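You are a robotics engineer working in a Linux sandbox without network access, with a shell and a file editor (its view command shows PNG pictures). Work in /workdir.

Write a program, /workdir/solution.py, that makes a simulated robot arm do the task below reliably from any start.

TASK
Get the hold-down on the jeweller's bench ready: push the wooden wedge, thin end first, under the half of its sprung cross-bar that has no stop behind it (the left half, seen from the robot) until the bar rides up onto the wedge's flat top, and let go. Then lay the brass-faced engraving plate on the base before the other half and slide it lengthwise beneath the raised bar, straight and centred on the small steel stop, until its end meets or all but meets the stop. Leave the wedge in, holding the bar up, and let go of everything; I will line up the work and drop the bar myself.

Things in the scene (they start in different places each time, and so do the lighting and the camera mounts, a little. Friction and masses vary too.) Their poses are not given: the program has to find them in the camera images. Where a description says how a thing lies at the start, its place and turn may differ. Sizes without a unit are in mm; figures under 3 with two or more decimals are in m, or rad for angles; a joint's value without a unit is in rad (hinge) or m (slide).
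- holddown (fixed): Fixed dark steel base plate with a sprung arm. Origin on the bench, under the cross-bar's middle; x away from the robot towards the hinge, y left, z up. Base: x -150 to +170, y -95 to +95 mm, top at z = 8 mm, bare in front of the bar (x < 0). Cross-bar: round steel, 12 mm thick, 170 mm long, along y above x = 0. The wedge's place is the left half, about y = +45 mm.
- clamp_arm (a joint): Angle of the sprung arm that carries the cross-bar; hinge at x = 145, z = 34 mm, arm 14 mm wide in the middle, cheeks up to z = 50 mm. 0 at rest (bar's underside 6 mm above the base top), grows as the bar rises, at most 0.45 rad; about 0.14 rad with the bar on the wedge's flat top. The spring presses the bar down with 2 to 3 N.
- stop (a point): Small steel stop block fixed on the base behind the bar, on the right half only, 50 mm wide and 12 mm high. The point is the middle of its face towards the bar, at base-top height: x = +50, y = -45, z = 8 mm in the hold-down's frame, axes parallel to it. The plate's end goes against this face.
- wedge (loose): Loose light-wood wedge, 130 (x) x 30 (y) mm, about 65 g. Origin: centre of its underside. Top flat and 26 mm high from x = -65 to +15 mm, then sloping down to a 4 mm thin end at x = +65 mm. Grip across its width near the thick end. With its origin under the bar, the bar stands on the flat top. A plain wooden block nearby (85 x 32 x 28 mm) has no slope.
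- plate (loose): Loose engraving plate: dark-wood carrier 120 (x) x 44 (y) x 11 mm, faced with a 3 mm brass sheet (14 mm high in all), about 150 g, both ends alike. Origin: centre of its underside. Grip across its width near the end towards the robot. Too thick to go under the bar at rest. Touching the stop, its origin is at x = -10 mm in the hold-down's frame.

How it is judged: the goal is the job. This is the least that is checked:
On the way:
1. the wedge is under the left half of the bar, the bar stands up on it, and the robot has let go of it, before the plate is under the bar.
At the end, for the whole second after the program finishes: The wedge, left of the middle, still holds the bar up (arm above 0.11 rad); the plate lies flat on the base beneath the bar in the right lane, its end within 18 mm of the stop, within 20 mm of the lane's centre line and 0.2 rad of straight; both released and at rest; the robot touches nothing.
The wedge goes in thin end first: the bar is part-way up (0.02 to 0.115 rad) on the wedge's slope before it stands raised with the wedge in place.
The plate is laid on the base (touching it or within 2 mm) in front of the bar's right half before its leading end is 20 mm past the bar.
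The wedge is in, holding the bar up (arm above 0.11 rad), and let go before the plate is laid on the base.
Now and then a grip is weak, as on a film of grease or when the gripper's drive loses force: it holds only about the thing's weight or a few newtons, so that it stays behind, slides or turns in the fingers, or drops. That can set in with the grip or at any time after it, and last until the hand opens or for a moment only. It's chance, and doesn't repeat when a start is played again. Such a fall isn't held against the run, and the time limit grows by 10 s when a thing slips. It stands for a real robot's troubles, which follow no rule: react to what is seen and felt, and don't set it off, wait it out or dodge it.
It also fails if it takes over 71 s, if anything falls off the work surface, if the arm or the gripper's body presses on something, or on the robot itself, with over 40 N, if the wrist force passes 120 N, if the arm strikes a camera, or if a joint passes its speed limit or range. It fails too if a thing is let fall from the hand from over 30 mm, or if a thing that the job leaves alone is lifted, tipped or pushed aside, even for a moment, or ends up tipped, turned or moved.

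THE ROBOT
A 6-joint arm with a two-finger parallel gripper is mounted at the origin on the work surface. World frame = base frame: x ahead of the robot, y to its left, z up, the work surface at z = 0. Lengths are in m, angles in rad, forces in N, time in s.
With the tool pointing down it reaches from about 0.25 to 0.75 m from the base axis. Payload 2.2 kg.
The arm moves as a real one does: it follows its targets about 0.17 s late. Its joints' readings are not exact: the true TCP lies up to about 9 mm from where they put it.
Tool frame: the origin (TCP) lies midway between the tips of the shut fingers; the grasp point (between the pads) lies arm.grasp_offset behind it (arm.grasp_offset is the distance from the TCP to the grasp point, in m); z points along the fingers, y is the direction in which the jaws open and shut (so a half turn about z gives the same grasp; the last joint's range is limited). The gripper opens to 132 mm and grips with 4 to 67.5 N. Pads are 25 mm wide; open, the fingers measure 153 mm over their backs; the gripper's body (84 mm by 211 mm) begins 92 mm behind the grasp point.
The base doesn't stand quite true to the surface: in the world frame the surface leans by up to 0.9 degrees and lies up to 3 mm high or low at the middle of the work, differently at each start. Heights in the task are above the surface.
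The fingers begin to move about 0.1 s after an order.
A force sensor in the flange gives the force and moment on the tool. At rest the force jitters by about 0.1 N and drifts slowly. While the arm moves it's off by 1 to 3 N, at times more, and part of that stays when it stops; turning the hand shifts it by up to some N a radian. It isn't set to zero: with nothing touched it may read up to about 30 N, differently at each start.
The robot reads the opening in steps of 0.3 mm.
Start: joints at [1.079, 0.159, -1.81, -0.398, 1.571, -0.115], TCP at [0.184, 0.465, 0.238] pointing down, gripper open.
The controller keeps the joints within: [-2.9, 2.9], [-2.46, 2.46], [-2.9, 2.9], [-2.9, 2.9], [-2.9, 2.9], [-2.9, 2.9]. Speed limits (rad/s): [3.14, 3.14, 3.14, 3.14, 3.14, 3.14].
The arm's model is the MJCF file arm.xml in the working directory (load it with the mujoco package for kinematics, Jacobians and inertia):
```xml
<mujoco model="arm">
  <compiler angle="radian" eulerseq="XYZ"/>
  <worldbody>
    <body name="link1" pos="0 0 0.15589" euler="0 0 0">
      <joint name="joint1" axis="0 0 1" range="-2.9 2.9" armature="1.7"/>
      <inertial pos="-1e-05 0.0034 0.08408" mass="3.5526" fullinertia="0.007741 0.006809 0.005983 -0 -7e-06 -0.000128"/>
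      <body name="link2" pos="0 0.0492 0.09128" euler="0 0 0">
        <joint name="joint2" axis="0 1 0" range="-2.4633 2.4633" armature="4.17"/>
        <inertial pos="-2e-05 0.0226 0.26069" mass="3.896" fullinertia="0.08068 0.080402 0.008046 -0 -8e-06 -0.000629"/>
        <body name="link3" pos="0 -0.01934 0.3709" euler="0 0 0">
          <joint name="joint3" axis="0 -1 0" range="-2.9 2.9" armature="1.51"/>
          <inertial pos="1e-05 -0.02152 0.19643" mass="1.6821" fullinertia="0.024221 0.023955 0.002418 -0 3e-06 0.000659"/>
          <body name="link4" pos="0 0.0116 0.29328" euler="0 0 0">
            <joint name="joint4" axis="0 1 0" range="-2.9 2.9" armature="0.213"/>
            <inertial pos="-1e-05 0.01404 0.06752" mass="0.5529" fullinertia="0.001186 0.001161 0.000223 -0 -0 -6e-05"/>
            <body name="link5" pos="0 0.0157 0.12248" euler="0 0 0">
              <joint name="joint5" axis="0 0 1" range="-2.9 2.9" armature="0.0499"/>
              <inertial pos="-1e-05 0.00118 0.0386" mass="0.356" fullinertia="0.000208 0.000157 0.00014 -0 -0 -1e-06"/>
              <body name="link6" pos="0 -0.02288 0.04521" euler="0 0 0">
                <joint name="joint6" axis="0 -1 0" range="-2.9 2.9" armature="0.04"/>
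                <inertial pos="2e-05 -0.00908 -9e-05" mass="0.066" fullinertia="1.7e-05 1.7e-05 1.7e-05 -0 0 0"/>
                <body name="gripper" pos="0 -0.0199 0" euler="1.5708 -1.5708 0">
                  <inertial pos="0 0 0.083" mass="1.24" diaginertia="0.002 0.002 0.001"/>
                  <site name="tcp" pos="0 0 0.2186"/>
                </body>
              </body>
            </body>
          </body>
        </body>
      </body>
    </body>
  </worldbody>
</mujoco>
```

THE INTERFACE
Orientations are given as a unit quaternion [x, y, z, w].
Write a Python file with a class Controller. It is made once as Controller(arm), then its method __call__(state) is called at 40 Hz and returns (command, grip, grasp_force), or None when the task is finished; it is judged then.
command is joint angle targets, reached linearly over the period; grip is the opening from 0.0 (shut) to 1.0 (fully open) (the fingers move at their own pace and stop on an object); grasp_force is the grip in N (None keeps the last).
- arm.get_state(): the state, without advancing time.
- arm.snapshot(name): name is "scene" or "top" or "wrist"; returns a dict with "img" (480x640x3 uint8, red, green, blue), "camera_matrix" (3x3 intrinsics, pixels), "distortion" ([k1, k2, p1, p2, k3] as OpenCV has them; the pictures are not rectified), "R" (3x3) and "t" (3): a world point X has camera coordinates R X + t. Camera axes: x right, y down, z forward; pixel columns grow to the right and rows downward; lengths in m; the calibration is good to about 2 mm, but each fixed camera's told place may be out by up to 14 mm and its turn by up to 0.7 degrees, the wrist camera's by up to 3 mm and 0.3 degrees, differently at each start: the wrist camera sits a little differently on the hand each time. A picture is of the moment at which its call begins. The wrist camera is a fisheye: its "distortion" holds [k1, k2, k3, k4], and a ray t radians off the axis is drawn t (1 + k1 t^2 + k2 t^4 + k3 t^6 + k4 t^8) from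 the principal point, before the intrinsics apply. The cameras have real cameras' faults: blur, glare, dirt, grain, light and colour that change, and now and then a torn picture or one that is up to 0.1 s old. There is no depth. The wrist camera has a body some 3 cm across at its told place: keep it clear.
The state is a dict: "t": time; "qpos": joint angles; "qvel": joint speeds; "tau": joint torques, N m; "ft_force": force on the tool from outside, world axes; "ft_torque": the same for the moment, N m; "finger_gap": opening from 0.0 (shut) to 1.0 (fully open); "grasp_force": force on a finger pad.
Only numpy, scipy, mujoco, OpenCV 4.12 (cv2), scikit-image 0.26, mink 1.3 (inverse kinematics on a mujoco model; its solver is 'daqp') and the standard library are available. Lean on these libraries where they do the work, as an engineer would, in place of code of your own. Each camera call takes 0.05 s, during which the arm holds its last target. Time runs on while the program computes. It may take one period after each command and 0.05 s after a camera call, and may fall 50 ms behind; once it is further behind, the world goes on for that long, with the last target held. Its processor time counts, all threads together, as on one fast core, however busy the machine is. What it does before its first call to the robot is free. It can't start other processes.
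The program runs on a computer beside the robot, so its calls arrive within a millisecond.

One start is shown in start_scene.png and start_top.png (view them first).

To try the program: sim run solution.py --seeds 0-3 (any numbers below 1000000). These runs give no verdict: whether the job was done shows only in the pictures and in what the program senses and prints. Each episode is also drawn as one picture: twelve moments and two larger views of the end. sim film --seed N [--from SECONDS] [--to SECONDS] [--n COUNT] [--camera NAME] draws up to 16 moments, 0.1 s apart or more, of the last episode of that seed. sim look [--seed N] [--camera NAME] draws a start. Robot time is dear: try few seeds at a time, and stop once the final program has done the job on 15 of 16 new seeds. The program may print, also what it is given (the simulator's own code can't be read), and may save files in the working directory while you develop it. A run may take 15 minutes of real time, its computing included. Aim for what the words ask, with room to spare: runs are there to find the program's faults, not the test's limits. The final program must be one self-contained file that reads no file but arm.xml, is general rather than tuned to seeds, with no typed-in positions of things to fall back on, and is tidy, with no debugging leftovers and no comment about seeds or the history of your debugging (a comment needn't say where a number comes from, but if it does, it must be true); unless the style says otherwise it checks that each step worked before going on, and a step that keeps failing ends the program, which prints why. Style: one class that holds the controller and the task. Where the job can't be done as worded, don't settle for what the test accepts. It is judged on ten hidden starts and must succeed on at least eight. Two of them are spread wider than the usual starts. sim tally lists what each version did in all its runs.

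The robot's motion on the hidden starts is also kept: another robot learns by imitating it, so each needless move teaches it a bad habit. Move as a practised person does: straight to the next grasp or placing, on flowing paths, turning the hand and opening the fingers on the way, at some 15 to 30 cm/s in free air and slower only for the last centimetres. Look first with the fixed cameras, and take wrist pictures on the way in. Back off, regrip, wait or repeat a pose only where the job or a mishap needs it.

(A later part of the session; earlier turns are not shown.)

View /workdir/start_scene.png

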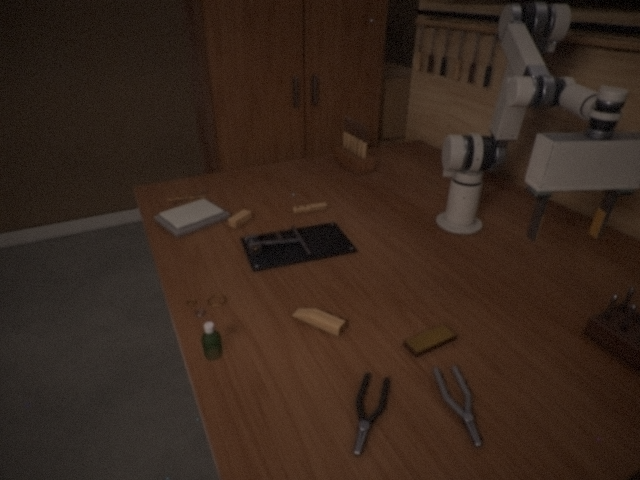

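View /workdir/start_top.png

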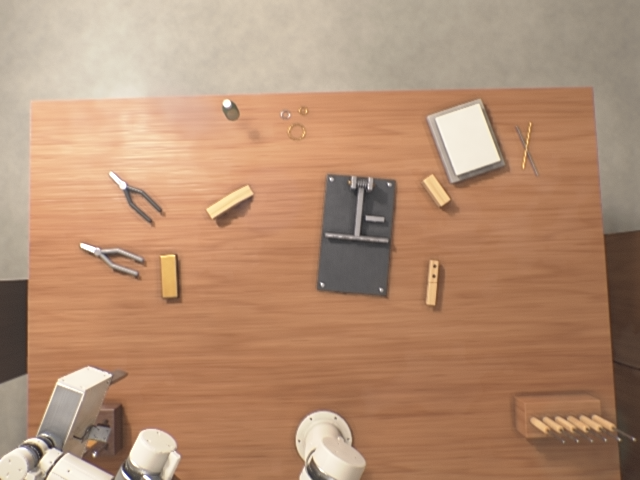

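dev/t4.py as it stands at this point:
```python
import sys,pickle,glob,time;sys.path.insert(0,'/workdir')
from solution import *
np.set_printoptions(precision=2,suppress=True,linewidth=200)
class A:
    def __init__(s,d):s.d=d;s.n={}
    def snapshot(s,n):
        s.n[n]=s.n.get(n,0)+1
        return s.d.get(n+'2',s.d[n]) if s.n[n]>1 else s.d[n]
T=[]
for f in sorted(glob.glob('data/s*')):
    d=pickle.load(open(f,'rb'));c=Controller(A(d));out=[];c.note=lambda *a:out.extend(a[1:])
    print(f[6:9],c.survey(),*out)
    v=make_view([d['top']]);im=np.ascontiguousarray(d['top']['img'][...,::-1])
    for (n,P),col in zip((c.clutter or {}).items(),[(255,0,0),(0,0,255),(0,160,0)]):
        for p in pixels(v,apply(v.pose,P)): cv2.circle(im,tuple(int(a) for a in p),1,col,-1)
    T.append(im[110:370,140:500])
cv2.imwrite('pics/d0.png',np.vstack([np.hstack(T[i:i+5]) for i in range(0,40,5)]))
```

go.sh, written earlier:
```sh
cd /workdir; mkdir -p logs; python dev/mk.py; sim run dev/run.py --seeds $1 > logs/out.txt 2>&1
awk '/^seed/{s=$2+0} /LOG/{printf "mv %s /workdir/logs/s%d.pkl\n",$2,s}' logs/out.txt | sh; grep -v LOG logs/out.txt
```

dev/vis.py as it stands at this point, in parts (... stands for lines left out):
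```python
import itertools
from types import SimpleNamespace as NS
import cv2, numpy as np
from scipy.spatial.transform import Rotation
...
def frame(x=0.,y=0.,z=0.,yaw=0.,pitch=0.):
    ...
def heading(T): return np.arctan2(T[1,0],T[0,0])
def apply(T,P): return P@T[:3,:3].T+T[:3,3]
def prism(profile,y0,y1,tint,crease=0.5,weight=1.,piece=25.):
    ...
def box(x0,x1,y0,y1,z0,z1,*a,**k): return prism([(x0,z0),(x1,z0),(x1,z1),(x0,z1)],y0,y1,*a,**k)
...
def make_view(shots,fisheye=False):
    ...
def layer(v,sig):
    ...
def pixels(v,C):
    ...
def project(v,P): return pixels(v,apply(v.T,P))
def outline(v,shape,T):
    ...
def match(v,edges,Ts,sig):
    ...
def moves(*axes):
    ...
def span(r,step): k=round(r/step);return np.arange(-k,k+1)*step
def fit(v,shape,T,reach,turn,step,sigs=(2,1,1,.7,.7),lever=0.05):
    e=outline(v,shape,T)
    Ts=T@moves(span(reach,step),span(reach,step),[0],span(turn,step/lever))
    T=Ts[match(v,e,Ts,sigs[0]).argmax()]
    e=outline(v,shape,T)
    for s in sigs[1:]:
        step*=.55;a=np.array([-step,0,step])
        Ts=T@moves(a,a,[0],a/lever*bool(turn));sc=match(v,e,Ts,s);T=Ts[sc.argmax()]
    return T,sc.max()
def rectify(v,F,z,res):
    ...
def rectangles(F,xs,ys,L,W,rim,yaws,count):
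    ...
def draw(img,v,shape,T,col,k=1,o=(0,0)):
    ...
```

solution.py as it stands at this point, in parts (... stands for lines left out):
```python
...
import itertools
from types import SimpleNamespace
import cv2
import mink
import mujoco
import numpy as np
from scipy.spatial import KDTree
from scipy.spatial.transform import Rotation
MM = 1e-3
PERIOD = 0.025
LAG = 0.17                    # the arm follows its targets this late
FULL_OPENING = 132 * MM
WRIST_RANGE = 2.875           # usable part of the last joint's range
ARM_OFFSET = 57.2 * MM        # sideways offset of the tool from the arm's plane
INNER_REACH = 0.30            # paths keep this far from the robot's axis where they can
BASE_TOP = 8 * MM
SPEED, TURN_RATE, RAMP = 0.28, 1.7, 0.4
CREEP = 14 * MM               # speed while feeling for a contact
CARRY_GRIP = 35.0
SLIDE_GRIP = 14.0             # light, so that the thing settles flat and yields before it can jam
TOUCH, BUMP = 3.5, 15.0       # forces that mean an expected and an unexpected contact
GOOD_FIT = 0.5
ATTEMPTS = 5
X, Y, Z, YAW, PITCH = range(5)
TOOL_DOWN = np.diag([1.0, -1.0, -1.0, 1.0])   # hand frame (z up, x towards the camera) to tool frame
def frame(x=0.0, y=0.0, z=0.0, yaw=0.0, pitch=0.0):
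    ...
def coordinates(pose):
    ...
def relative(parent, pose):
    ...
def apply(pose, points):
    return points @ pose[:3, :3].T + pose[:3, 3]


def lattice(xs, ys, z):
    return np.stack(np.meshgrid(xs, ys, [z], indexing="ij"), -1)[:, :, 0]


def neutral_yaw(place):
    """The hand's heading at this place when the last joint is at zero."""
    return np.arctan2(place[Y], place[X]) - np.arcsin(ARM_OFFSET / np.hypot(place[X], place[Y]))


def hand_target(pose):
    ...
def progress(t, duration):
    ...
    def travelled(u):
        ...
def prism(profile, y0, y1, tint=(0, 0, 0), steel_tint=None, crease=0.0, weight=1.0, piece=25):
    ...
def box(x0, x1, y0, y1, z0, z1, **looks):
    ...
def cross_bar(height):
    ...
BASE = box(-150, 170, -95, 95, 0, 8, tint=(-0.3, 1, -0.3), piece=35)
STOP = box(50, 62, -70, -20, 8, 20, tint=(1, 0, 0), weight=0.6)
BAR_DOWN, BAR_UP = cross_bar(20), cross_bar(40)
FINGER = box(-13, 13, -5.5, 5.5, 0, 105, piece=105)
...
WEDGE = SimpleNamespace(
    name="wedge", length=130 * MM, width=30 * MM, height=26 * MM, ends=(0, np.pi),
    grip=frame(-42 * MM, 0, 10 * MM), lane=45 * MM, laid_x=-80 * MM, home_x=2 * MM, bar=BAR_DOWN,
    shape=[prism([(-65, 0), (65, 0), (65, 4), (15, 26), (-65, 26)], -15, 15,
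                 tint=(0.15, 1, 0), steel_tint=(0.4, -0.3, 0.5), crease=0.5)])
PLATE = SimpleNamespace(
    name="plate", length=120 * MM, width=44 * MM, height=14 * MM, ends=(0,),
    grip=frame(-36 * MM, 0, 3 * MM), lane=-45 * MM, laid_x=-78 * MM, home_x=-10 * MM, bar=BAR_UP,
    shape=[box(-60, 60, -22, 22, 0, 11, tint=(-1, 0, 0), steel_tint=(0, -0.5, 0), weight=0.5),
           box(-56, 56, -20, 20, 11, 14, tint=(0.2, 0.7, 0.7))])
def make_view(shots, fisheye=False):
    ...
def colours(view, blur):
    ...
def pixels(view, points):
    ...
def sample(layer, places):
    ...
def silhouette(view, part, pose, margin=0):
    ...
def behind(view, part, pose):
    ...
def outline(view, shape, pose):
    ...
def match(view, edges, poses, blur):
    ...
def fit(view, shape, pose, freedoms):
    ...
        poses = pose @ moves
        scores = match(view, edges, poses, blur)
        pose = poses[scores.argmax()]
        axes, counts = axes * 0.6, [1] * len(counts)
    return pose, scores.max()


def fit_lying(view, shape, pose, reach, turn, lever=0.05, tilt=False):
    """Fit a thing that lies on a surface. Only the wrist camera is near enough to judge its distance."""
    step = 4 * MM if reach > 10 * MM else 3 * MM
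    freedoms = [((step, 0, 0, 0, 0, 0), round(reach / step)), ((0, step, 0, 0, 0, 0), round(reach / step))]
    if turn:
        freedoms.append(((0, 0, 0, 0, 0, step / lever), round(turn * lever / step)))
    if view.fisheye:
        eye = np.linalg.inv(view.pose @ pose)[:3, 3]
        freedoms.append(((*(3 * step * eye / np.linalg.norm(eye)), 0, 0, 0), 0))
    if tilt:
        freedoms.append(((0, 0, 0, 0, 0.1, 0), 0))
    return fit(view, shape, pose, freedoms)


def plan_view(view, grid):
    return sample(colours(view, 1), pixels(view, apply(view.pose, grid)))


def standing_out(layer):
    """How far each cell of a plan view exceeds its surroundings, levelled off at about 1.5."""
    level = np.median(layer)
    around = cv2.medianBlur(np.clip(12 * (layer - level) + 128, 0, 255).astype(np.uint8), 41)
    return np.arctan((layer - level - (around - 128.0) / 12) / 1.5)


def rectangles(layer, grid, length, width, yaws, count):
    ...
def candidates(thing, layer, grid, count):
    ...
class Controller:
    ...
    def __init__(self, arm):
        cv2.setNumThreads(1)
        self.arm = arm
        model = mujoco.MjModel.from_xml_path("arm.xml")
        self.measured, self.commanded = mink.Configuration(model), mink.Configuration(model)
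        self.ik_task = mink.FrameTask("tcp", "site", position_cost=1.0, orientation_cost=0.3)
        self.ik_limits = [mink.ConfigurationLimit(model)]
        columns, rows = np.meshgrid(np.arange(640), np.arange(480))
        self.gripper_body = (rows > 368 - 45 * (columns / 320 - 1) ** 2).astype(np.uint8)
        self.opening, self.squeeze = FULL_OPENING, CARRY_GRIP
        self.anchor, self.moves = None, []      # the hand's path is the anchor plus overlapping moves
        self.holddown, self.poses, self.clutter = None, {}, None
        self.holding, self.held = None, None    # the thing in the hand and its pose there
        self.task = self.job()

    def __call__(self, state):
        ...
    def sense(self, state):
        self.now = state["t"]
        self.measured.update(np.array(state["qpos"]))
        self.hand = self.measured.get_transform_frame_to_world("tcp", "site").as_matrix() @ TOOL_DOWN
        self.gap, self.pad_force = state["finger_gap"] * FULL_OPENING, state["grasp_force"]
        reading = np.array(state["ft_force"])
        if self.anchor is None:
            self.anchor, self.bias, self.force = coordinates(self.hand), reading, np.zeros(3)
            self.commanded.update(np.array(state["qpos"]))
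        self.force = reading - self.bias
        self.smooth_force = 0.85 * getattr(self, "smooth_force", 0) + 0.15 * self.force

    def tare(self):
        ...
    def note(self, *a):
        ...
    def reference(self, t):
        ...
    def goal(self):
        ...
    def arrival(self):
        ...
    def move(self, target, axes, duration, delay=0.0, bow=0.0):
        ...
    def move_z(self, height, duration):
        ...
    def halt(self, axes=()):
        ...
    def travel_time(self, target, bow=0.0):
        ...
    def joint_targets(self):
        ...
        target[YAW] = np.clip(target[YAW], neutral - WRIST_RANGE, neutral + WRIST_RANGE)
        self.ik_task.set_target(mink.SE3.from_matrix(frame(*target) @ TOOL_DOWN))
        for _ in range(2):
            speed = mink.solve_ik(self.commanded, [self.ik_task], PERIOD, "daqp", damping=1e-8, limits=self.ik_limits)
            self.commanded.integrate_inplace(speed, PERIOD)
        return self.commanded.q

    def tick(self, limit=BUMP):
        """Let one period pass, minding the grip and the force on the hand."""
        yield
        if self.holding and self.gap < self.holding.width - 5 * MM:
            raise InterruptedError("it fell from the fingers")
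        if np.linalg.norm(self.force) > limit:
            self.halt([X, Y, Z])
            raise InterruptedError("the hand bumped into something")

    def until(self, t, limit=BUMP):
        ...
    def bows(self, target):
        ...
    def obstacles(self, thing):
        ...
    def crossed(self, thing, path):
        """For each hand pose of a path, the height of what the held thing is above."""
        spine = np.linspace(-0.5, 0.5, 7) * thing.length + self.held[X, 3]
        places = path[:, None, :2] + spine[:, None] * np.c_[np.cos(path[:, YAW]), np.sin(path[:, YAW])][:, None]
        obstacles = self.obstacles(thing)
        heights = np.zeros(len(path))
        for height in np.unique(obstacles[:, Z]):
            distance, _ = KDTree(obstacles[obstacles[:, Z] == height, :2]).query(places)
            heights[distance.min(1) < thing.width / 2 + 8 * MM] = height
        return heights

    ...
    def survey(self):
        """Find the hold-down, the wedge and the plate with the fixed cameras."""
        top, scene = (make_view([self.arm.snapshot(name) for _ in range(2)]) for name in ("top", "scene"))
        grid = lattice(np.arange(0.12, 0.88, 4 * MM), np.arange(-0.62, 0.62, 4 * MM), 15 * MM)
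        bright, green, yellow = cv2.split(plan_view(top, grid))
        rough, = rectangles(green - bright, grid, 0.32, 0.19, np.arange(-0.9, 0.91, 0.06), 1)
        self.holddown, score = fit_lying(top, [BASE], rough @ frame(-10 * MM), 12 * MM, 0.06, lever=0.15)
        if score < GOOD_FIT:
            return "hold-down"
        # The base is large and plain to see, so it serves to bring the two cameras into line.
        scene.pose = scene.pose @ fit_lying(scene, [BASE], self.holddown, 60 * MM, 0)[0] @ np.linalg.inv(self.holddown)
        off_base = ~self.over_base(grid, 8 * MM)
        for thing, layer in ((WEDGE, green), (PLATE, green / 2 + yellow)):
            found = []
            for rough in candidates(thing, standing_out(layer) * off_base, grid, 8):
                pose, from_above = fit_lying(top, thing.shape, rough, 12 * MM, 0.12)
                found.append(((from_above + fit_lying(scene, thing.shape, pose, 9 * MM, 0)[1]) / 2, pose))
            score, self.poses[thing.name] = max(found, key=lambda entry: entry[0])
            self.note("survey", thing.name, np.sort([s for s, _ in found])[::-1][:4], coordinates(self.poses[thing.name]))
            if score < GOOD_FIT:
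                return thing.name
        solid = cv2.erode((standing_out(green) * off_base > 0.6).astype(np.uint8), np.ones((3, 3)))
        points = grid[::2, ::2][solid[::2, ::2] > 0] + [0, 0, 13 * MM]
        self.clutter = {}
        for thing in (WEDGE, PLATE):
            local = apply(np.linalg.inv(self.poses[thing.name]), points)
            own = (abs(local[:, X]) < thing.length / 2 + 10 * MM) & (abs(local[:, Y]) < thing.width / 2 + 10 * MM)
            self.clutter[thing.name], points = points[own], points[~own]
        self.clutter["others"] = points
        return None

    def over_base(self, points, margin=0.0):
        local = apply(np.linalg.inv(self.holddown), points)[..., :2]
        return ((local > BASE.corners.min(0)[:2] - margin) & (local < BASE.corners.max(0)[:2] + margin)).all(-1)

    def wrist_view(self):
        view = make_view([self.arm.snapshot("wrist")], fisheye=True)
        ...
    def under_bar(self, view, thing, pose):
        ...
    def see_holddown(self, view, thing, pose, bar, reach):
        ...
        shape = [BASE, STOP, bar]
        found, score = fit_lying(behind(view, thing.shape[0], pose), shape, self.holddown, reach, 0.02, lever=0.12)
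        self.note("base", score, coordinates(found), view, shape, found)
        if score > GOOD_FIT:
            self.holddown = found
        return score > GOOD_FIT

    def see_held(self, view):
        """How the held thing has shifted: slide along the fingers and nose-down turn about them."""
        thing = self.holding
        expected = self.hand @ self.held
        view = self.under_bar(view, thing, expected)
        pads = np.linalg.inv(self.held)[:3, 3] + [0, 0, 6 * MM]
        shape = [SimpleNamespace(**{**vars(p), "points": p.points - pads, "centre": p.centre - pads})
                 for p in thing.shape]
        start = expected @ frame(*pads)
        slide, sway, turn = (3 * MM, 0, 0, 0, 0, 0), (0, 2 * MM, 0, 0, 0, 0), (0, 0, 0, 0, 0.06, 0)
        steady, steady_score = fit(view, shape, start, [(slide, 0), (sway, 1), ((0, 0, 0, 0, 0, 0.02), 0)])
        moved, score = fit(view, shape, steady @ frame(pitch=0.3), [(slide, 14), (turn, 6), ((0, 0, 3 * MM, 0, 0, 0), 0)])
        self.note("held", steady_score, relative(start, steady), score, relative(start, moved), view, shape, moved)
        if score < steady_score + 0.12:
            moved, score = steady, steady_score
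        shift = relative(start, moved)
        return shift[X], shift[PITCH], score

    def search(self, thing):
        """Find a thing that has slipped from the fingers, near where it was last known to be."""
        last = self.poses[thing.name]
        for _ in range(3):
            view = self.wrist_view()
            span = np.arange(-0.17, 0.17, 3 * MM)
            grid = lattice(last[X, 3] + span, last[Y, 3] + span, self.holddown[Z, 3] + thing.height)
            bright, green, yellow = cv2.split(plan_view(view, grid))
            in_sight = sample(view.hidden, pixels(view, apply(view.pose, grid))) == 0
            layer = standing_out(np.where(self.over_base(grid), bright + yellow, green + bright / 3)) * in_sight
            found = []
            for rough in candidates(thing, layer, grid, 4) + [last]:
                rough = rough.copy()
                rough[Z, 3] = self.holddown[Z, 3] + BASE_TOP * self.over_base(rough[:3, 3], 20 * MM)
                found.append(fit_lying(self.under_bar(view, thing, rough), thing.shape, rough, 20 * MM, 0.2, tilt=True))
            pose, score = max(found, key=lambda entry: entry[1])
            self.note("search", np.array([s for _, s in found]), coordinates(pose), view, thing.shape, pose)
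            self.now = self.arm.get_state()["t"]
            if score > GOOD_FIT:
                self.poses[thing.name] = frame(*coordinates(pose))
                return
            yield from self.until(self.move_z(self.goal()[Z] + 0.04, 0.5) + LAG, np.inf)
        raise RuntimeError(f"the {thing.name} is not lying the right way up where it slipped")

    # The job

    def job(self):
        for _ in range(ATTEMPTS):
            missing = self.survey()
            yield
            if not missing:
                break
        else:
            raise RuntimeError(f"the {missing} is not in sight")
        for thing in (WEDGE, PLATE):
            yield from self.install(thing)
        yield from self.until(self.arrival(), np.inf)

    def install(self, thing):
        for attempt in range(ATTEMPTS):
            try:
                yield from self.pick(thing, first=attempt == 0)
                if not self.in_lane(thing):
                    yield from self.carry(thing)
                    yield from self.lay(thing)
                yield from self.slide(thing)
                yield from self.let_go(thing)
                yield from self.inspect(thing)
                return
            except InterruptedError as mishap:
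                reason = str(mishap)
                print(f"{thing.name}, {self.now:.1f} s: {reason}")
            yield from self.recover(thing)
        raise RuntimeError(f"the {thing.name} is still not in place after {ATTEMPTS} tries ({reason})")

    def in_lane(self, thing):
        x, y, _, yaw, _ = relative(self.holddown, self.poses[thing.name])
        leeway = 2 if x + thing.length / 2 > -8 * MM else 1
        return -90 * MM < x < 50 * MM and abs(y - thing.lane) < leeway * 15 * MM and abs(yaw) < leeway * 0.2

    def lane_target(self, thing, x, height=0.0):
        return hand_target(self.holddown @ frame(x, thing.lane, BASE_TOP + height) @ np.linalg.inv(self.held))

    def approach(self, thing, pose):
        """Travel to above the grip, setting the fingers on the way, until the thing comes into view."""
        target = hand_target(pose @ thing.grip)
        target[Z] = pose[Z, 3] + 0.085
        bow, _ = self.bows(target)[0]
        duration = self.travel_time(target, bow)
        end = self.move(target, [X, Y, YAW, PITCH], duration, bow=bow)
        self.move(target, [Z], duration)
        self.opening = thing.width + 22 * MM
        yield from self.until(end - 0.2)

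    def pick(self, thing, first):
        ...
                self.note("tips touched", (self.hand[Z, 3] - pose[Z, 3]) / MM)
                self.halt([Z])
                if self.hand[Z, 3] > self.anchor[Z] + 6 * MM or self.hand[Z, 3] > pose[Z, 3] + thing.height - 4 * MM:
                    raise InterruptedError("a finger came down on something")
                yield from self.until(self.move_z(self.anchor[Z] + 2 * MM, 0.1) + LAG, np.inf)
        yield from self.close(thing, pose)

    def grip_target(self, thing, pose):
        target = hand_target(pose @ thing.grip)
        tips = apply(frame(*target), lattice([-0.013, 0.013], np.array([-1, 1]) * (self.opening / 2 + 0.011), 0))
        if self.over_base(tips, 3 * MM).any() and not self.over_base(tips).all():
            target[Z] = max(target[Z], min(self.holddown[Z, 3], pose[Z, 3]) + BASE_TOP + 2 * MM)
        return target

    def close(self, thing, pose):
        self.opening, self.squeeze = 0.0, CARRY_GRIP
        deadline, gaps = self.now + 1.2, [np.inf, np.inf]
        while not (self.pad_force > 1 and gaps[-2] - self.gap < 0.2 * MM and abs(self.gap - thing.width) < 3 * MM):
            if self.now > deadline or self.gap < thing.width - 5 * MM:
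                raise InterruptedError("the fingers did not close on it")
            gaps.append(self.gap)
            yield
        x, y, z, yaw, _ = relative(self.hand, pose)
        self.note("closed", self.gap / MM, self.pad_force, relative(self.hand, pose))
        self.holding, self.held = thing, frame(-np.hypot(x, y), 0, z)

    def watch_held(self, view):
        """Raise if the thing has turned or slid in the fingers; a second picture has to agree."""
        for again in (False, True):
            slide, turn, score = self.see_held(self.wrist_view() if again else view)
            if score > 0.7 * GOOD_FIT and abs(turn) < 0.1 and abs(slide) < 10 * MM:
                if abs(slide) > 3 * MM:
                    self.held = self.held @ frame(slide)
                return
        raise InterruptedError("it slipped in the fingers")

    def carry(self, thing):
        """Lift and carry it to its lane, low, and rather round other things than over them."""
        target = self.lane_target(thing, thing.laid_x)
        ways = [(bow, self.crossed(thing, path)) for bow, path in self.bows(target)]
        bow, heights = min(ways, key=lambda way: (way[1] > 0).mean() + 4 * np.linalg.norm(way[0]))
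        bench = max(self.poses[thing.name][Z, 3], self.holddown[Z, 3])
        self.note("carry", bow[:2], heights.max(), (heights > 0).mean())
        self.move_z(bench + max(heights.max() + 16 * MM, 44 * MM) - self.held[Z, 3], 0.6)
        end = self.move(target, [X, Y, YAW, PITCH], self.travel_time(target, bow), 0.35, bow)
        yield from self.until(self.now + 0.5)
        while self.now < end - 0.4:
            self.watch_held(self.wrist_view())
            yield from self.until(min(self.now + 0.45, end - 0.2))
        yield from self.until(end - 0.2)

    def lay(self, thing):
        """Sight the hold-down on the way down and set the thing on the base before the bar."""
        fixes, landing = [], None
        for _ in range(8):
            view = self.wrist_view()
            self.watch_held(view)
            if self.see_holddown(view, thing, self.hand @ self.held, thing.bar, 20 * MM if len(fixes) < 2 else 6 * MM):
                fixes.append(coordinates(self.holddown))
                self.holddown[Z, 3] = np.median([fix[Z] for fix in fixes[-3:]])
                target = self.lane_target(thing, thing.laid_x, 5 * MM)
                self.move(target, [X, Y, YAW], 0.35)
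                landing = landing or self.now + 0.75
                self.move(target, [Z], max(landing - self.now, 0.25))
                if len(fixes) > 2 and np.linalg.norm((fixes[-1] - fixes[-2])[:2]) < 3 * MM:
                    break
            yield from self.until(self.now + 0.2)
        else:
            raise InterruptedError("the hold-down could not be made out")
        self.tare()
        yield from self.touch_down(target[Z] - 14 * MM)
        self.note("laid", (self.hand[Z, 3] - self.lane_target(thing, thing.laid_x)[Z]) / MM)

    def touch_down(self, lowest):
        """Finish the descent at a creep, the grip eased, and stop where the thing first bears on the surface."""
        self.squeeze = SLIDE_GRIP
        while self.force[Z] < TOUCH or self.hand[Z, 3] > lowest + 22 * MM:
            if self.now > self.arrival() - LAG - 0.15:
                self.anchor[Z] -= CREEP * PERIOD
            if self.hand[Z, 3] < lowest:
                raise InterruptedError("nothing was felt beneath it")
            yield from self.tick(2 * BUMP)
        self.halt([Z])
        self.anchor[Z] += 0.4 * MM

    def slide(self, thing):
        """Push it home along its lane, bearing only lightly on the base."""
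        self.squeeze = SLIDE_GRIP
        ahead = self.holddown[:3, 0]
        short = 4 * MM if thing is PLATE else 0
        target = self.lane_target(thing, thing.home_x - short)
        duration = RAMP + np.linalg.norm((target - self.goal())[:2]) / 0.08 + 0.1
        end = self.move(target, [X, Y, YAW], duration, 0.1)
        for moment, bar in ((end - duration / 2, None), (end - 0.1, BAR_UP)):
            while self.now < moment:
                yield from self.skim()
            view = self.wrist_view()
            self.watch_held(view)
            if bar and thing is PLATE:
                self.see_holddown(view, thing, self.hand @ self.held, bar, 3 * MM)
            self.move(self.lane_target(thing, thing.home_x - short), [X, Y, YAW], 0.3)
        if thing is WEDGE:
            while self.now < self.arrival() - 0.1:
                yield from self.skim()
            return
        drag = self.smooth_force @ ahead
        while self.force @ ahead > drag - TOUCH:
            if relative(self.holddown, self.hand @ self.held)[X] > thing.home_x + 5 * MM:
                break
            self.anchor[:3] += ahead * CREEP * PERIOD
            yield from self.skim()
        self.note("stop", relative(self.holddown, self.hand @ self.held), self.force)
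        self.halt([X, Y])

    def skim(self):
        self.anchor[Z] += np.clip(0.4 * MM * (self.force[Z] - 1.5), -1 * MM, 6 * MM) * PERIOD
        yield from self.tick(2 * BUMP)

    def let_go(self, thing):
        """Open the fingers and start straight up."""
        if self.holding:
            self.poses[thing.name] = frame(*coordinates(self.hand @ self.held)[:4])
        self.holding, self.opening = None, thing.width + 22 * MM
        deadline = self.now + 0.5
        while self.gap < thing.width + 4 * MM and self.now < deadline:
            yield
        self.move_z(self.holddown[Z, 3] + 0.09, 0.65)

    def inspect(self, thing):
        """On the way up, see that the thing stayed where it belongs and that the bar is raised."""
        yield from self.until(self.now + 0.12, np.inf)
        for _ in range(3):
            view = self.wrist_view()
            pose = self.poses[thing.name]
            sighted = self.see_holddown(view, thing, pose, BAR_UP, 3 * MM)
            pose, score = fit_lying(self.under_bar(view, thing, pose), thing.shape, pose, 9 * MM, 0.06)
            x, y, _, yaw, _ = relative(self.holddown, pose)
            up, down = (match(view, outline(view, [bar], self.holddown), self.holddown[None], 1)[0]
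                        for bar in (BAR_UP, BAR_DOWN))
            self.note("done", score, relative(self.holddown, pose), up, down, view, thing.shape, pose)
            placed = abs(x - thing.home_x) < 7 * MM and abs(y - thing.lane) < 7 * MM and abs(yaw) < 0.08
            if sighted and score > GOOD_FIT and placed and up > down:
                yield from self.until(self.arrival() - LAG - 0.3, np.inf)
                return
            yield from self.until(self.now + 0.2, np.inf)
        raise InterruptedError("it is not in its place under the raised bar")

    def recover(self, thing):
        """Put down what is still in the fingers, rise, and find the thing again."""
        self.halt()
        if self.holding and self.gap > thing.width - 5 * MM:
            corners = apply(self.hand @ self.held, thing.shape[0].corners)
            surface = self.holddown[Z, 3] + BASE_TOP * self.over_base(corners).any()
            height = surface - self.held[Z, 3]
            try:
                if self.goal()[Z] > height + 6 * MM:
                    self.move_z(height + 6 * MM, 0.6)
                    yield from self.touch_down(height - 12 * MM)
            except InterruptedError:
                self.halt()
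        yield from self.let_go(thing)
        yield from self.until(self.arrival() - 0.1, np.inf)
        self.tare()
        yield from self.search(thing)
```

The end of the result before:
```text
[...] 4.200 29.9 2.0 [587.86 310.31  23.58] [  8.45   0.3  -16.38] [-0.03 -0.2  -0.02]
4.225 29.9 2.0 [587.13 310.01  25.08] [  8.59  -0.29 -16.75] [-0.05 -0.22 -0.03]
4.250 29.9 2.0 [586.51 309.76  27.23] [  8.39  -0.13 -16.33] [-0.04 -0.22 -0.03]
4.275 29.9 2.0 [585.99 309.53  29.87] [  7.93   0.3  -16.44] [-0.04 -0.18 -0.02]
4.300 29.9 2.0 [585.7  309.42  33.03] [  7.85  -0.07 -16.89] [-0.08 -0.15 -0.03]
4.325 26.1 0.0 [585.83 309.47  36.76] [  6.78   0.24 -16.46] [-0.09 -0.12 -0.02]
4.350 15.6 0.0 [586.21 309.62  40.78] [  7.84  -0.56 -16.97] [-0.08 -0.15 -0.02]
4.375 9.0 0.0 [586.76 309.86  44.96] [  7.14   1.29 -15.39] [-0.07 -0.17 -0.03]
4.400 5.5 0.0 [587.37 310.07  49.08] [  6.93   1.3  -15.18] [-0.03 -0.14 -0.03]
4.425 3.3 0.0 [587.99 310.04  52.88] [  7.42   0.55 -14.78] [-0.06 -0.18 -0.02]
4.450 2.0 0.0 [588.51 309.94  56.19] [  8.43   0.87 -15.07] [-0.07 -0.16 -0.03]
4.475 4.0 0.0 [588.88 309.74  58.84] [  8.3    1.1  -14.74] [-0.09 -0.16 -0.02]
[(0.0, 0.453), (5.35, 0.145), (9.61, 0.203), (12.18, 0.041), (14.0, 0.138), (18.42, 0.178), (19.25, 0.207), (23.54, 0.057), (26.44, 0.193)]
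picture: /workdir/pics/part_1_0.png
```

```bash
cd /workdir; cat > dev/ed1.py <<'E'
s=open('solution.py').read()
def rep(a,b):
    global s
    assert s.count(a)==1,(s.count(a),a); s=s.replace(a,b)
def between(a,b,new):
    global s
    i=s.index(a);j=s.index(b,i) if b else len(s); s=s[:i]+new+s[j:]
rep("lever=0.05, tilt=False):","lever=0.05):")
rep('''    if tilt:
        freedoms.append(((0, 0, 0, 0, 0.1, 0), 0))
''','')
rep('''def standing_out(layer):''','''def in_sight(view, points):
    places = pixels(view, apply(view.pose, points)).astype(np.float32)
    return cv2.remap(view.hidden, places, None, cv2.INTER_NEAREST, borderValue=1) == 0


def standing_out(layer):''')
rep('''def neutral_yaw(place):''','''def spine(thing, count=27):
    """Points along the middle of a thing's underside."""
    return lattice(np.linspace(-0.5, 0.5, count) * thing.length, [0], 0)


def neutral_yaw(place):''')
rep('''        self.holddown, self.poses, self.clutter = None, {}, None
        self.holding, self.held = None, None    # the thing in the hand and its pose there
''','''        self.holddown, self.poses, self.clutter = None, {}, {}
        self.guesses = {}                       # other places to try, until the wrist camera has seen the thing
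        self.holding, self.held = None, None    # the thing in the hand and its pose there
        self.bias, self.smooth_force = None, np.zeros(3)
''')
rep("self.anchor, self.bias, self.force = coordinates(self.hand), reading, np.zeros(3)","self.anchor, self.bias = coordinates(self.hand), reading")
rep('0.85 * getattr(self, "smooth_force", 0)','0.85 * self.smooth_force')
rep('''            raise InterruptedError("it fell from the fingers")
''','''            raise InterruptedError("it fell from the fingers")
        if self.holding and mind_grip and self.pad_force < 0.4 * SLIDE_GRIP:
            raise InterruptedError("the grip has gone slack")
''')
rep("def tick(self, limit=BUMP):","def tick(self, limit=BUMP, mind_grip=True):")
rep('''        spine = np.linspace(-0.5, 0.5, 7) * thing.length + self.held[X, 3]
        places = path[:, None, :2] + spine[:, None] * np.c_[np.cos(path[:, YAW]), np.sin(path[:, YAW])][:, None]
''','''        along = spine(thing, 9)[..., X] + self.held[X, 3]
        places = path[:, None, :2] + along * np.c_[np.cos(path[:, YAW]), np.sin(path[:, YAW])][:, None]
''')
between("        for thing, layer in ((WEDGE, green)","    def over_base",'''        points = grid[::2, ::2] + [0, 0, 13 * MM]
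        solid = cv2.erode((standing_out(green) * off_base > 0.6).astype(np.uint8), np.ones((3, 3)))[::2, ::2] > 0
        for thing, layer in ((WEDGE, green), (PLATE, green / 2 + yellow)):
            found = []
            for rough in candidates(thing, standing_out(layer) * off_base, grid, 8):
                pose, from_above = fit_lying(top, thing.shape, rough, 12 * MM, 0.12)
                found.append(((from_above + fit_lying(scene, thing.shape, pose, 9 * MM, 0)[1]) / 2, pose))
            found.sort(key=lambda entry: -entry[0])
            self.note("survey", thing.name, np.array([s for s, _ in found[:4]]), coordinates(found[0][1]))
            if found[0][0] < 0.8 * GOOD_FIT:
                return thing.name
            best, *self.guesses[thing.name] = [pose for _, pose in found]
            local = abs(apply(np.linalg.inv(best), grid))
            own = (local[..., X] < thing.length / 2 + 8 * MM) & (local[..., Y] < thing.width / 2 + 8 * MM)
            self.poses[thing.name], self.clutter[thing.name] = best, points[own[::2, ::2]]
            off_base, solid = off_base & ~own, solid & ~own[::2, ::2]
        self.clutter["others"] = points[solid]
        return None

''')
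between("    def see_held(self, view):","    # The job",'''    def see_held(self, view):
        """Update the held thing's pose in the hand. False if it has slid or turned nose down."""
        thing = self.holding
        expected = self.hand @ self.held
        view = self.under_bar(view, thing, expected)
        pads = np.linalg.inv(self.held)[:3, 3] + [0, 0, 6 * MM]
        shape = [SimpleNamespace(**{**vars(part), "points": part.points - pads, "centre": part.centre - pads})
                 for part in thing.shape]
        slide, sway, sink = np.eye(6)[:3] * 3 * MM
        nod, twist = np.eye(6)[4] * 0.06, np.eye(6)[5] * 0.025
        steady, score = fit(view, shape, expected @ frame(*pads), [(slide, 1), (sway, 1), (twist, 3)])
        moved, rival = fit(view, shape, steady @ frame(pitch=0.3), [(slide, 14), (nod, 6), (sink, 0)])
        shift = relative(steady, moved)
        self.note("held", score, relative(expected @ frame(*pads), steady), rival, shift, view, shape, steady)
        if score < 0.7 * GOOD_FIT or rival > score + 0.1 and (abs(shift[X]) > 4 * MM or abs(shift[PITCH]) > 0.1):
            return False
        self.held = np.linalg.inv(self.hand) @ steady @ frame(*-pads)
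        return self.held[X, 3] > 24 * MM

    def resting(self, thing, pose):
        """The pose that a thing takes at this place: level, or with one end up on the base's edge."""
        x, y, _, yaw, _ = coordinates(pose)
        points = spine(thing)[:, 0]
        raised = self.over_base(apply(frame(x, y, 0, yaw), points))
        if raised[len(raised) // 2] or not raised.any():
            return frame(x, y, self.holddown[Z, 3] + BASE_TOP * raised.any(), yaw)
        edge = min(points[raised, X], key=abs)
        slope = BASE_TOP / (abs(edge) + thing.length / 2)
        return frame(x, y, self.holddown[Z, 3] + slope * thing.length / 2, yaw, -np.sign(edge) * slope)

    def search(self, thing):
        """Look for a thing that has left the fingers, near where it was last known to be."""
        last = self.poses[thing.name]
        view = self.wrist_view()
        span = np.arange(-0.17, 0.17, 3 * MM)
        grid = lattice(last[X, 3] + span, last[Y, 3] + span, self.holddown[Z, 3] + thing.height)
        bright, green, yellow = cv2.split(plan_view(view, grid))
        on_base = self.over_base(grid)
        layer = np.where(on_base, 1.5 * (bright > np.median(bright)), standing_out(green)) * in_sight(view, grid)
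        others = np.vstack([points for name, points in self.clutter.items() if name not in (thing.name, WEDGE.name)])
        best = GOOD_FIT
        for pose in [last] + rectangles(layer, grid, thing.length, thing.width, np.arange(18) * np.pi / 18, 4):
            if pose[:3, 0] @ last[:3, 0] < 0:       # a low fall does not turn it end for end
                pose = pose @ frame(yaw=np.pi)
            for reach, turn in ((20 * MM, 0.2), (6 * MM, 0.05)):
                pose = self.resting(thing, pose)
                pose, score = fit_lying(self.under_bar(view, thing, pose), thing.shape, pose, reach, turn)
            plausible = (abs(pose[Z, 3] - self.resting(thing, pose)[Z, 3]) < 16 * MM
                         and in_sight(view, apply(pose @ frame(z=thing.height), spine(thing))).mean() > 0.9
                         and not (np.linalg.norm(others[:, :2] - pose[:2, 3], axis=1) < 10 * MM).any())
            self.note("search", score, plausible, coordinates(pose), view, thing.shape, pose)
            if plausible and score > best:
                self.poses[thing.name], best = pose, score
        self.now = self.arm.get_state()["t"]
        return best

''')
rep('''        for attempt in range(ATTEMPTS):
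            try:
                yield from self.pick(thing, first=attempt == 0)
''','''        for _ in range(ATTEMPTS):
            try:
                yield from self.pick(thing)
''')
between("    def approach(self","    def carry(self",'''    def grip_target(self, thing, pose):
        target = hand_target(pose @ thing.grip)
        tips = apply(frame(*target), lattice([-0.013, 0.013], np.array([-1, 1]) * (self.opening / 2 + 0.011), 0))
        if self.over_base(tips, 2 * MM).any() and not self.over_base(pose[:3, 3]):
            target[Z] = max(target[Z], self.holddown[Z, 3] + BASE_TOP + 2 * MM)
        return target

    def pick(self, thing):
        pose = self.poses[thing.name]
        if thing is PLATE and abs(relative(self.holddown, pose)[YAW]) > np.pi / 2:
            pose = pose @ frame(yaw=np.pi)
        x, y, z, yaw, _ = relative(self.hand, pose @ thing.grip)
        if abs(x) < 45 * MM and abs(y) < 6 * MM and abs(yaw) < 0.15 and z > -45 * MM:
            self.move(self.grip_target(thing, pose), [X, Y, Z, YAW, PITCH], 0.2 + 12 * np.hypot(x, z))
        else:
            pose = yield from self.home_in(thing, pose)
        while self.now < self.arrival() - 0.05:
            yield
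            if self.force[Z] > 2 * TOUCH:
                self.note("tips touched", (self.hand[Z, 3] - pose[Z, 3]) / MM)
                self.halt([Z])
                if self.hand[Z, 3] > pose[Z, 3] + thing.height - 4 * MM:
                    raise InterruptedError("a finger came down on something")
                yield from self.until(self.move_z(self.anchor[Z] + 2 * MM, 0.1) + LAG, np.inf)
        pose = yield from self.swing(thing, pose)
        yield from self.close(thing, pose)

    def approach(self, thing, pose):
        """Travel to above the grip, setting the fingers on the way, until the thing is well in view."""
        target = hand_target(pose @ thing.grip)
        target[Z] = pose[Z, 3] + 0.085
        if self.goal()[Z] < target[Z] - 0.03:
            yield from self.until(self.move_z(target[Z], 0.6) - 0.2, np.inf)
        bow, _ = self.bows(target)[0]
        duration = self.travel_time(target, bow)
        end = self.move(target, [X, Y, YAW, PITCH], duration, bow=bow)
        self.move(target, [Z], duration)
        yield from self.until(self.now + 0.25, np.inf)
        self.opening = thing.width + 22 * MM + 0.03 * abs(relative(frame(*target), pose)[YAW])
        while self.now < end - 0.2:
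            self.bias += 0.1 * self.force      # the reading shifts as the hand turns
            yield from self.tick()

    def home_in(self, thing, rough):
        """Come down on the thing, steering by wrist pictures; go all the way only once two of them agree."""
        yield from self.approach(thing, rough)
        pose, fixes, landing = rough, [], None
        for _ in range(10):
            view = self.under_bar(self.wrist_view(), thing, pose)
            found, score = fit_lying(view, thing.shape, pose, 6 * MM if landing else 32 * MM, 0.08)
            self.note("fix", thing.name, score, coordinates(found), view, thing.shape, found)
            if thing is WEDGE and len(fixes) == 1 and thing.name in self.guesses:
                turned, rival = fit_lying(view, thing.shape, found @ frame(yaw=np.pi), 6 * MM, 0.05)
                self.note("turned", rival)
                if rival > max(score + 0.05, GOOD_FIT):
                    pose, fixes = turned, []
                    yield from self.approach(thing, pose)
                    continue
            if score > GOOD_FIT and abs(found[Z, 3] - rough[Z, 3]) < 30 * MM:
                fixes.append(found[:3, 3].copy())
                pose = found
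                pose[Z, 3] = np.median(fixes[-3:], axis=0)[Z]
                target = self.grip_target(thing, pose)
                self.move(target, [X, Y, YAW], 0.45 if len(fixes) == 1 else 0.3)
                if landing:
                    self.move(target, [Z], max(landing - self.now, 0.25))
                elif len(fixes) > 1 and np.linalg.norm((fixes[-1] - fixes[-2])[:2]) < 6 * MM:
                    self.tare()
                    landing = self.move(target, [Z], 0.75)
                else:
                    self.move_z(pose[Z, 3] + thing.height + 25 * MM, 0.6)
            if landing and self.now > landing - 0.4:
                break
            yield from self.until(self.now + 0.2)
        if not landing:
            raise InterruptedError("it is not where it was seen")
        self.poses[thing.name] = pose
        if self.guesses.pop(thing.name, None) is not None and thing is WEDGE:
            # The fixed cameras' error, now known at the wedge, is much the same for everything else.
            shift = pose[:3, 3] - rough[:3, 3]
            for other in (self.holddown, self.poses[PLATE.name], *self.guesses[PLATE.name]):
                other[:3, 3] += shift
            for points in self.clutter.values():
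                points[:, :2] += shift[:2]
        return pose

    def swing(self, thing, pose):
        """Where the last joint can't turn the hand square to the thing, push the thing square to the hand.

        One finger sweeps the gripped end sideways, so that it turns about its far end.
        """
        skew = relative(pose, self.hand)[YAW]
        if abs(skew) < 0.04:
            return pose
        far_end = frame(thing.length / 2)
        for _ in range(2):
            swung = pose @ far_end @ frame(yaw=skew) @ np.linalg.inv(far_end)
            target = hand_target(swung @ thing.grip)
            skew = relative(pose, frame(*target))[YAW]
        start, wide = self.now, self.opening
        end = self.move(target, [X, Y, YAW], 0.55)
        while self.now < end + LAG - 0.1:
            self.opening = wide + (thing.width + 3 * MM - wide) * progress(self.now - start - 0.1, 0.55)
            yield from self.tick()
        self.poses[thing.name] = swung
        return swung

    def close(self, thing, pose):
        self.opening, self.squeeze = 0.0, CARRY_GRIP
        deadline, before = self.now + 1.0, np.inf
        while not (self.pad_force > CARRY_GRIP / 2 and before - self.gap < 0.2 * MM
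                   and abs(self.gap - thing.width) < 5 * MM):
            if self.now > deadline or self.gap < thing.width - 5 * MM:
                raise InterruptedError("the fingers did not take hold of it")
            before = self.gap
            yield
        x, _, z, _, _ = relative(self.hand, pose)
        self.note("closed", self.gap / MM, self.pad_force, relative(self.hand, pose))
        self.holding, self.held = thing, frame(x, 0, z)
        self.tare()

    def watch_held(self, view):
        if not (self.see_held(view) or self.see_held(self.wrist_view())):
            raise InterruptedError("it slipped in the fingers")

''')
rep("    def touch_down(self, lowest):","    def touch_down(self, lowest, mind_grip=True):")
rep('''                raise InterruptedError("nothing was felt beneath it")
            yield from self.tick(2 * BUMP)''','''                raise InterruptedError("nothing was felt beneath it")
            yield from self.tick(2 * BUMP, mind_grip)''')
rep('''        """Open the fingers and start straight up."""
''','')
rep('''            yield
        self.move_z(self.holddown[Z, 3] + 0.09, 0.65)
''','''            yield
''')
rep('''        yield from self.until(self.now + 0.12, np.inf)
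''','''        self.move_z(self.holddown[Z, 3] + 0.09, 0.65)
        yield from self.until(self.now + 0.12, np.inf)
''')
between("    def recover(self",None,'''    def set_down(self, thing):
        """Put the held thing down at the first place on its way where it can lie flat."""
        while self.now < self.arrival():
            place = self.reference(self.now)
            on_base = self.over_base(apply(frame(*place) @ self.held, thing.shape[0].corners))
            if not self.crossed(thing, place[None]).any() and on_base.all() == on_base.any():
                break
            yield from self.tick(mind_grip=False)
        self.halt()
        height = self.resting(thing, frame(*self.goal()) @ self.held)[Z, 3] - self.held[Z, 3]
        if np.linalg.norm((self.hand @ self.held - self.poses[thing.name])[:2, 3]) < 0.05:
            height = self.poses[thing.name][Z, 3] - self.held[Z, 3]
        self.move_z(min(self.goal()[Z], height + 4 * MM), 0.5)
        yield from self.touch_down(height - 12 * MM, mind_grip=False)

    def recover(self, thing):
        """Put down what is still in the fingers and find the thing again."""
        if self.holding and not self.laid:
            try:
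                yield from self.set_down(thing)
            except InterruptedError:
                pass
        self.halt()
        yield from self.let_go(thing)
        if thing.name in self.guesses:
            missed = self.poses[thing.name][:2, 3]
            rest = [pose for pose in self.guesses[thing.name] if np.linalg.norm(pose[:2, 3] - missed) > 0.05]
            if not rest:
                raise RuntimeError(f"the {thing.name} can't be found")
            self.poses[thing.name], *self.guesses[thing.name] = rest
            return
        for height, enough in ((0, 1.4 * GOOD_FIT), (0.09, GOOD_FIT), (0.13, GOOD_FIT), (0.17, GOOD_FIT)):
            if self.holddown[Z, 3] + height > self.goal()[Z]:
                self.move_z(self.holddown[Z, 3] + height, 0.6)
            yield from self.until(self.arrival(), np.inf)
            self.tare()
            if self.search(thing) > enough:
                return
        raise RuntimeError(f"the {thing.name} is not lying the right way up where it slipped")
''')
rep('''                if not self.in_lane(thing):
                    yield from self.carry(thing)
                    yield from self.lay(thing)
''','''                self.laid = self.in_lane(thing)
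                if not self.laid:
                    yield from self.carry(thing)
                    yield from self.lay(thing)
                    self.laid = True
''')
rep("        self.bias, self.smooth_force = None, np.zeros(3)\n        self.task","        self.laid = False                       # whether it rests in its lane\n        self.bias, self.smooth_force = None, np.zeros(3)\n        self.task")
open('solution.py','w').write(s)
E
python dev/ed1.py; python dev/t4.py | awk '{print $1,$2,$13,$14,$15,$16,$17,$18,$19}' | sed -n '15p;40p'; sh dev/go.sh 0,4
```

```text
014 None -0. ] plate [0.58 0.44 0.41 0.4
039 None -0. ] plate [0.53 0.46 0.42 0.4
seed 0: ran (21.04 s, 0.24 s of it while the program computed)
  peaks (forces smoothed over 0.04 s; joint_speed as a share of its limit): {'wrist_N': 17.18, 'joint_speed': 0.38}
  printed:
    0.00 survey wedge [0.8053 0.6652 0.6094 0.6021] [ 0.6238  0.2847  0.     -0.9239 -0.    ]
    0.00 survey plate [0.7632 0.5211 0.5061 0.4878] [ 0.5519 -0.1965  0.      3.0175 -0.    ]
    2.33 fix wedge 0.973 [ 0.6165  0.2786  0.0153 -0.8953 -0.    ]
    2.58 fix wedge 0.88 [ 0.6162  0.2787  0.0124 -0.8938 -0.    ]
    2.58 turned 0.786
    2.83 fix wedge 0.856 [ 0.6161  0.2786  0.0119 -0.8956 -0.    ]
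    3.08 fix wedge 0.865 [ 0.6159  0.2785  0.012  -0.8938 -0.    ]
    3.76 closed 29.655 34.967 [ 0.042  -0.0002 -0.0103  0.      0.0002]
    3.76 carry [-0.0432  0.0368] 0.026 0.12
    4.31 held 0.901 [-0.0009 -0.0013 -0.      0.012   0.    ] 0.892 [0.0011 0.     0.0036 0.     0.0492]
    4.81 held 0.686 [-0.0003  0.0007 -0.     -0.0074  0.    ] 0.708 [ 0.0022  0.      0.0023 -0.      0.0777]
    5.33 held 0.468 [ 0.0025  0.0001  0.     -0.0144 -0.    ] 0.535 [-0.0024  0.     -0.0018  0.     -0.1164]
    5.33 base 0.92 [ 0.5512  0.0644  0.0047 -0.2027 -0.    ]
    5.61 held 0.599 [ 0.     -0.0003  0.      0.0099  0.    ] 0.68 [-0.0008 -0.      0.0039 -0.     -0.0244]
    5.61 base 0.933 [ 0.5511  0.0651  0.006  -0.2017 -0.    ]
    5.86 held 0.692 [-0.0005 -0.0001  0.      0.0019  0.    ] 0.754 [-0.0016  0.      0.0013  0.     -0.054 ]
    5.86 base 0.919 [ 0.5508  0.0653  0.0055 -0.2012 -0.    ]
    6.38 laid 3.727
    7.31 held 0.725 [ 0.0016  0.0001  0.     -0.0012  0.    ] 0.0 [-0.0172  0.      0.0053 -0.     -0.06  ]
    7.98 held 0.71 [-0.0011  0.      0.      0.     -0.    ] 0.805 [-0.0024  0.     -0.0009  0.     -0.095 ]
    8.68 base 0.683 [ 0.5497  0.0651  0.0073 -0.1995 -0.    ]
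    8.68 done 0.811 [ 0.0037  0.0455  0.0137  0.0011 -0.    ] 0.391 0.104
    10.26 fix plate 0.802 [ 0.5488 -0.2023  0.0218 -0.1333 -0.    ]
    10.51 fix plate 0.924 [ 0.5494 -0.2044  0.0107 -0.1192 -0.    ]
    10.76 fix plate 0.977 [ 0.549  -0.2044  0.0105 -0.1126 -0.    ]
    11.01 fix plate 0.948 [ 0.5486 -0.2043  0.0088 -0.1126 -0.    ]
    11.81 closed 39.959 61.945 [ 0.0346  0.0005 -0.0045 -0.      0.0047]
    11.81 carry [-0. -0.] 0.046 0.32
    plate, 12.0 s: it fell from the fingers
    13.16 search 1.005 True [ 0.5512 -0.2059  0.0075 -0.1095 -0.    ]
    13.16 search 0.164 True [ 0.6388 -0.0529  0.0099 -0.1829 -0.    ]
    13.16 search 1.006 True [ 0.5511 -0.2059  0.0078 -0.1103 -0.    ]
    13.16 search 0.406 False [ 0.4891 -0.2845  0.0121 -1.571  -0.    ]
    13.16 search 0.813 False [ 0.6125 -0.0462  0.0248 -0.1779 -0.    ]
    13.87 closed 43.226 35.001 [ 0.0363 -0.0004 -0.0031  0.     -0.0009]
    13.87 carry [-0. -0.] 0.046 0.32
    14.42 held 1.006 [ 0.     -0.0004 -0.     -0.0019 -0.    ] 1.022 [-0.0002  0.     -0.001   0.     -0.0228]
    14.92 held 1.018 [-0.0001 -0.0001 -0.      0.0039  0.    ] 1.032 [-0.0002  0.     -0.0012 -0.     -0.0235]
    15.44 held 0.99 [ 0.0003  0.0004  0.     -0.0052  0.    ] 0.998 [-0.0002  0.     -0.0001 -0.     -0.0316]
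    15.44 base 0.43 [ 0.5486  0.0652  0.0098 -0.1777 -0.    ]
    15.69 held 0.931 [-0.0001 -0.      0.      0.      0.    ] 0.957 [-0.0003 -0.     -0.0005  0.     -0.0412]
    15.69 base 0.574 [ 0.5498  0.0653  0.0076 -0.1961 -0.    ]
    15.94 held 0.965 [-0.     -0.0002  0.      0.0001 -0.    ] 0.982 [-0.0001  0.     -0.0004 -0.     -0.0218]
    15.94 base 0.649 [ 0.55    0.0647  0.0081 -0.202  -0.    ]
    16.19 held 0.962 [-0.0001  0.     -0.      0.0007 -0.    ] 0.975 [-0.0002  0.      0.      0.     -0.0209]
    16.19 base 0.651 [ 0.5499  0.0645  0.0076 -0.2032 -0.    ]
    16.87 laid 1.512
    17.69 held 0.957 [-0.0003 -0.0002  0.      0.0031 -0.    ] 0.969 [ 0.0007 -0.      0.0014  0.     -0.0014]
    18.24 held 1.107 [ 0.0002 -0.0004 -0.      0.0032  0.    ] 1.135 [ 0.      0.      0.0004 -0.     -0.0066]
    18.24 base 0.591 [ 0.5492  0.0642  0.0093 -0.1867 -0.    ]
    18.77 stop [-0.0098 -0.0451  0.0087 -0.0005  0.0024] [-4.5263  1.1205 -0.15  ]
    19.09 base 0.597 [ 0.5488  0.0638  0.0093 -0.1839 -0.    ]
    19.09 done 1.12 [-0.0097 -0.0445  0.0083 -0.0064 -0.    ] 0.512 0.11
seed 4: ran (21.47 s, 0.28 s of it while the program computed)
  peaks (forces smoothed over 0.04 s; joint_speed as a share of its limit): {'wrist_N': 19.28, 'joint_speed': 0.64}
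  printed:
    0.00 survey wedge [0.8744 0.75   0.7077 0.6643] [ 0.4386 -0.3321  0.      2.3708 -0.    ]
    0.00 survey plate [0.8425 0.5075 0.503  0.4943] [ 0.4165  0.3232  0.      0.0184 -0.    ]
    3.92 fix wedge 0.907 [ 0.4527 -0.3447  0.0042  2.3817 -0.    ]
    4.17 fix wedge 1.075 [ 0.4526 -0.3445  0.007   2.3802 -0.    ]
    4.17 turned 0.882
    4.42 fix wedge 1.081 [ 0.4525 -0.3442  0.0073  2.376  -0.    ]
    4.67 fix wedge 1.051 [ 0.4524 -0.344   0.007   2.376  -0.    ]
    5.90 closed 31.666 32.474 [ 0.0418  0.0001 -0.0092  0.0078  0.0014]
    5.90 carry [-0.0397 -0.0005] 0.026 0.12
    6.45 held 0.982 [ 0.0039 -0.0002 -0.      0.0031  0.    ] 1.114 [ 0.0008  0.     -0.0005 -0.      0.0239]
    6.95 held 1.051 [ 0.0011  0.0002  0.     -0.0038 -0.    ] 1.023 [ 0.0015  0.     -0.0021 -0.      0.0285]
    7.45 held 0.994 [-0.0002 -0.0002 -0.      0.0068  0.    ] 1.092 [ 0.0014 -0.     -0.0013 -0.      0.0311]
    7.95 held 0.854 [ 0.0013  0.0008  0.     -0.0061 -0.    ] 0.858 [0.0001 0.     0.0022 0.     0.0181]
    8.32 held 0.9 [-0.0001 -0.0001 -0.      0.0031 -0.    ] 0.915 [-0.0015  0.     -0.0034  0.     -0.0625]
    8.32 base 1.063 [ 0.5664  0.0454  0.005  -0.1712 -0.    ]
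    8.57 held 0.902 [-0.0007 -0.0005  0.      0.003   0.    ] 0.965 [-0.001   0.      0.0011 -0.      0.0023]
    8.57 base 1.105 [ 0.5663  0.0454  0.0041 -0.1706 -0.    ]
    8.82 held 0.993 [-0.0012  0.0001  0.     -0.0031  0.    ] 0.989 [ 0.0015 -0.     -0.0012 -0.      0.0083]
    8.82 base 1.098 [ 0.5662  0.0455  0.0041 -0.1694 -0.    ]
    9.40 laid 2.728
    10.32 held 0.963 [ 0.002   0.      0.     -0.0021  0.    ] 0.997 [ 0.0003  0.      0.0018 -0.     -0.0116]
    10.97 held 0.993 [-0.      0.0002  0.     -0.0019  0.    ] 1.007 [-0.     -0.      0.0011 -0.     -0.0101]
    11.68 base 1.012 [ 0.5646  0.0448  0.0051 -0.1657 -0.    ]
    11.68 done 1.011 [ 0.0045  0.0459  0.0116 -0.0011 -0.    ] 0.727 0.399
    13.03 fix plate 0.809 [ 0.4285  0.322   0.0055  0.0489 -0.    ]
    13.28 fix plate 0.894 [ 0.429   0.3221  0.0078  0.0395 -0.    ]
    13.53 fix plate 0.913 [ 0.4287  0.3221  0.0078  0.0346 -0.    ]
    13.78 fix plate 0.936 [ 0.4284  0.3219  0.0063  0.0346 -0.    ]
    14.45 closed 43.477 34.989 [ 0.0357 -0.0001 -0.0034 -0.      0.0009]
    14.45 carry [-0.0724 -0.0126] 0.046 0.04
    15.00 held 0.905 [ 0.0003  0.0001 -0.     -0.004   0.    ] 1.005 [-0.0007 -0.     -0.0026 -0.     -0.01  ]
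    15.50 held 0.95 [-0.0001  0.0001  0.     -0.0019 -0.    ] 1.049 [-0.0007 -0.     -0.0025  0.     -0.0289]
    16.00 held 1.007 [ 0.0001 -0.      0.      0.0005 -0.    ] 1.055 [-0.0006  0.     -0.0021  0.     -0.0306]
    16.32 held 1.026 [ 0.      0.0003  0.     -0.0038 -0.    ] 1.052 [-0.0004 -0.     -0.0014 -0.     -0.0182]
    16.32 base 1.156 [ 0.5664  0.0438  0.0042 -0.1765 -0.    ]
    16.57 held 1.032 [ 0.0001 -0.0001  0.      0.0019 -0.    ] 1.079 [-0.0007  0.     -0.0021 -0.     -0.0299]
    16.57 base 0.958 [ 0.5662  0.0442  0.0047 -0.1747 -0.    ]
    16.82 held 1.036 [-0.0001 -0.0001  0.      0.0007  0.    ] 1.081 [-0.0006  0.     -0.0021  0.     -0.0282]
    16.82 base 0.934 [ 0.5656  0.0445  0.004  -0.1708 -0.    ]
    17.38 laid 3.497
    18.18 held 1.073 [ 0.0006 -0.      0.      0.0036  0.    ] 1.077 [-0.0014  0.     -0.0023  0.     -0.0523]
    18.73 held 1.01 [-0.0007 -0.0007  0.      0.0053  0.    ] 1.042 [-0.0002  0.     -0.0017 -0.     -0.0124]
    18.73 base 0.895 [ 0.5662  0.0442  0.0042 -0.1716 -0.    ]
    19.20 stop [-0.0108 -0.0452  0.0123  0.0018  0.0032] [-5.2093  1.077   0.4043]
    19.52 base 0.936 [ 0.564   0.0441  0.0048 -0.1592 -0.    ]
    19.52 done 1.075 [-0.0096 -0.0442  0.0089 -0.0149 -0.    ] 0.614 0.341
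seed 0 drawn, picture: /workdir/pics/film_47_0.png
seed 4 drawn, picture: /workdir/pics/film_47_4.png
2 run
```

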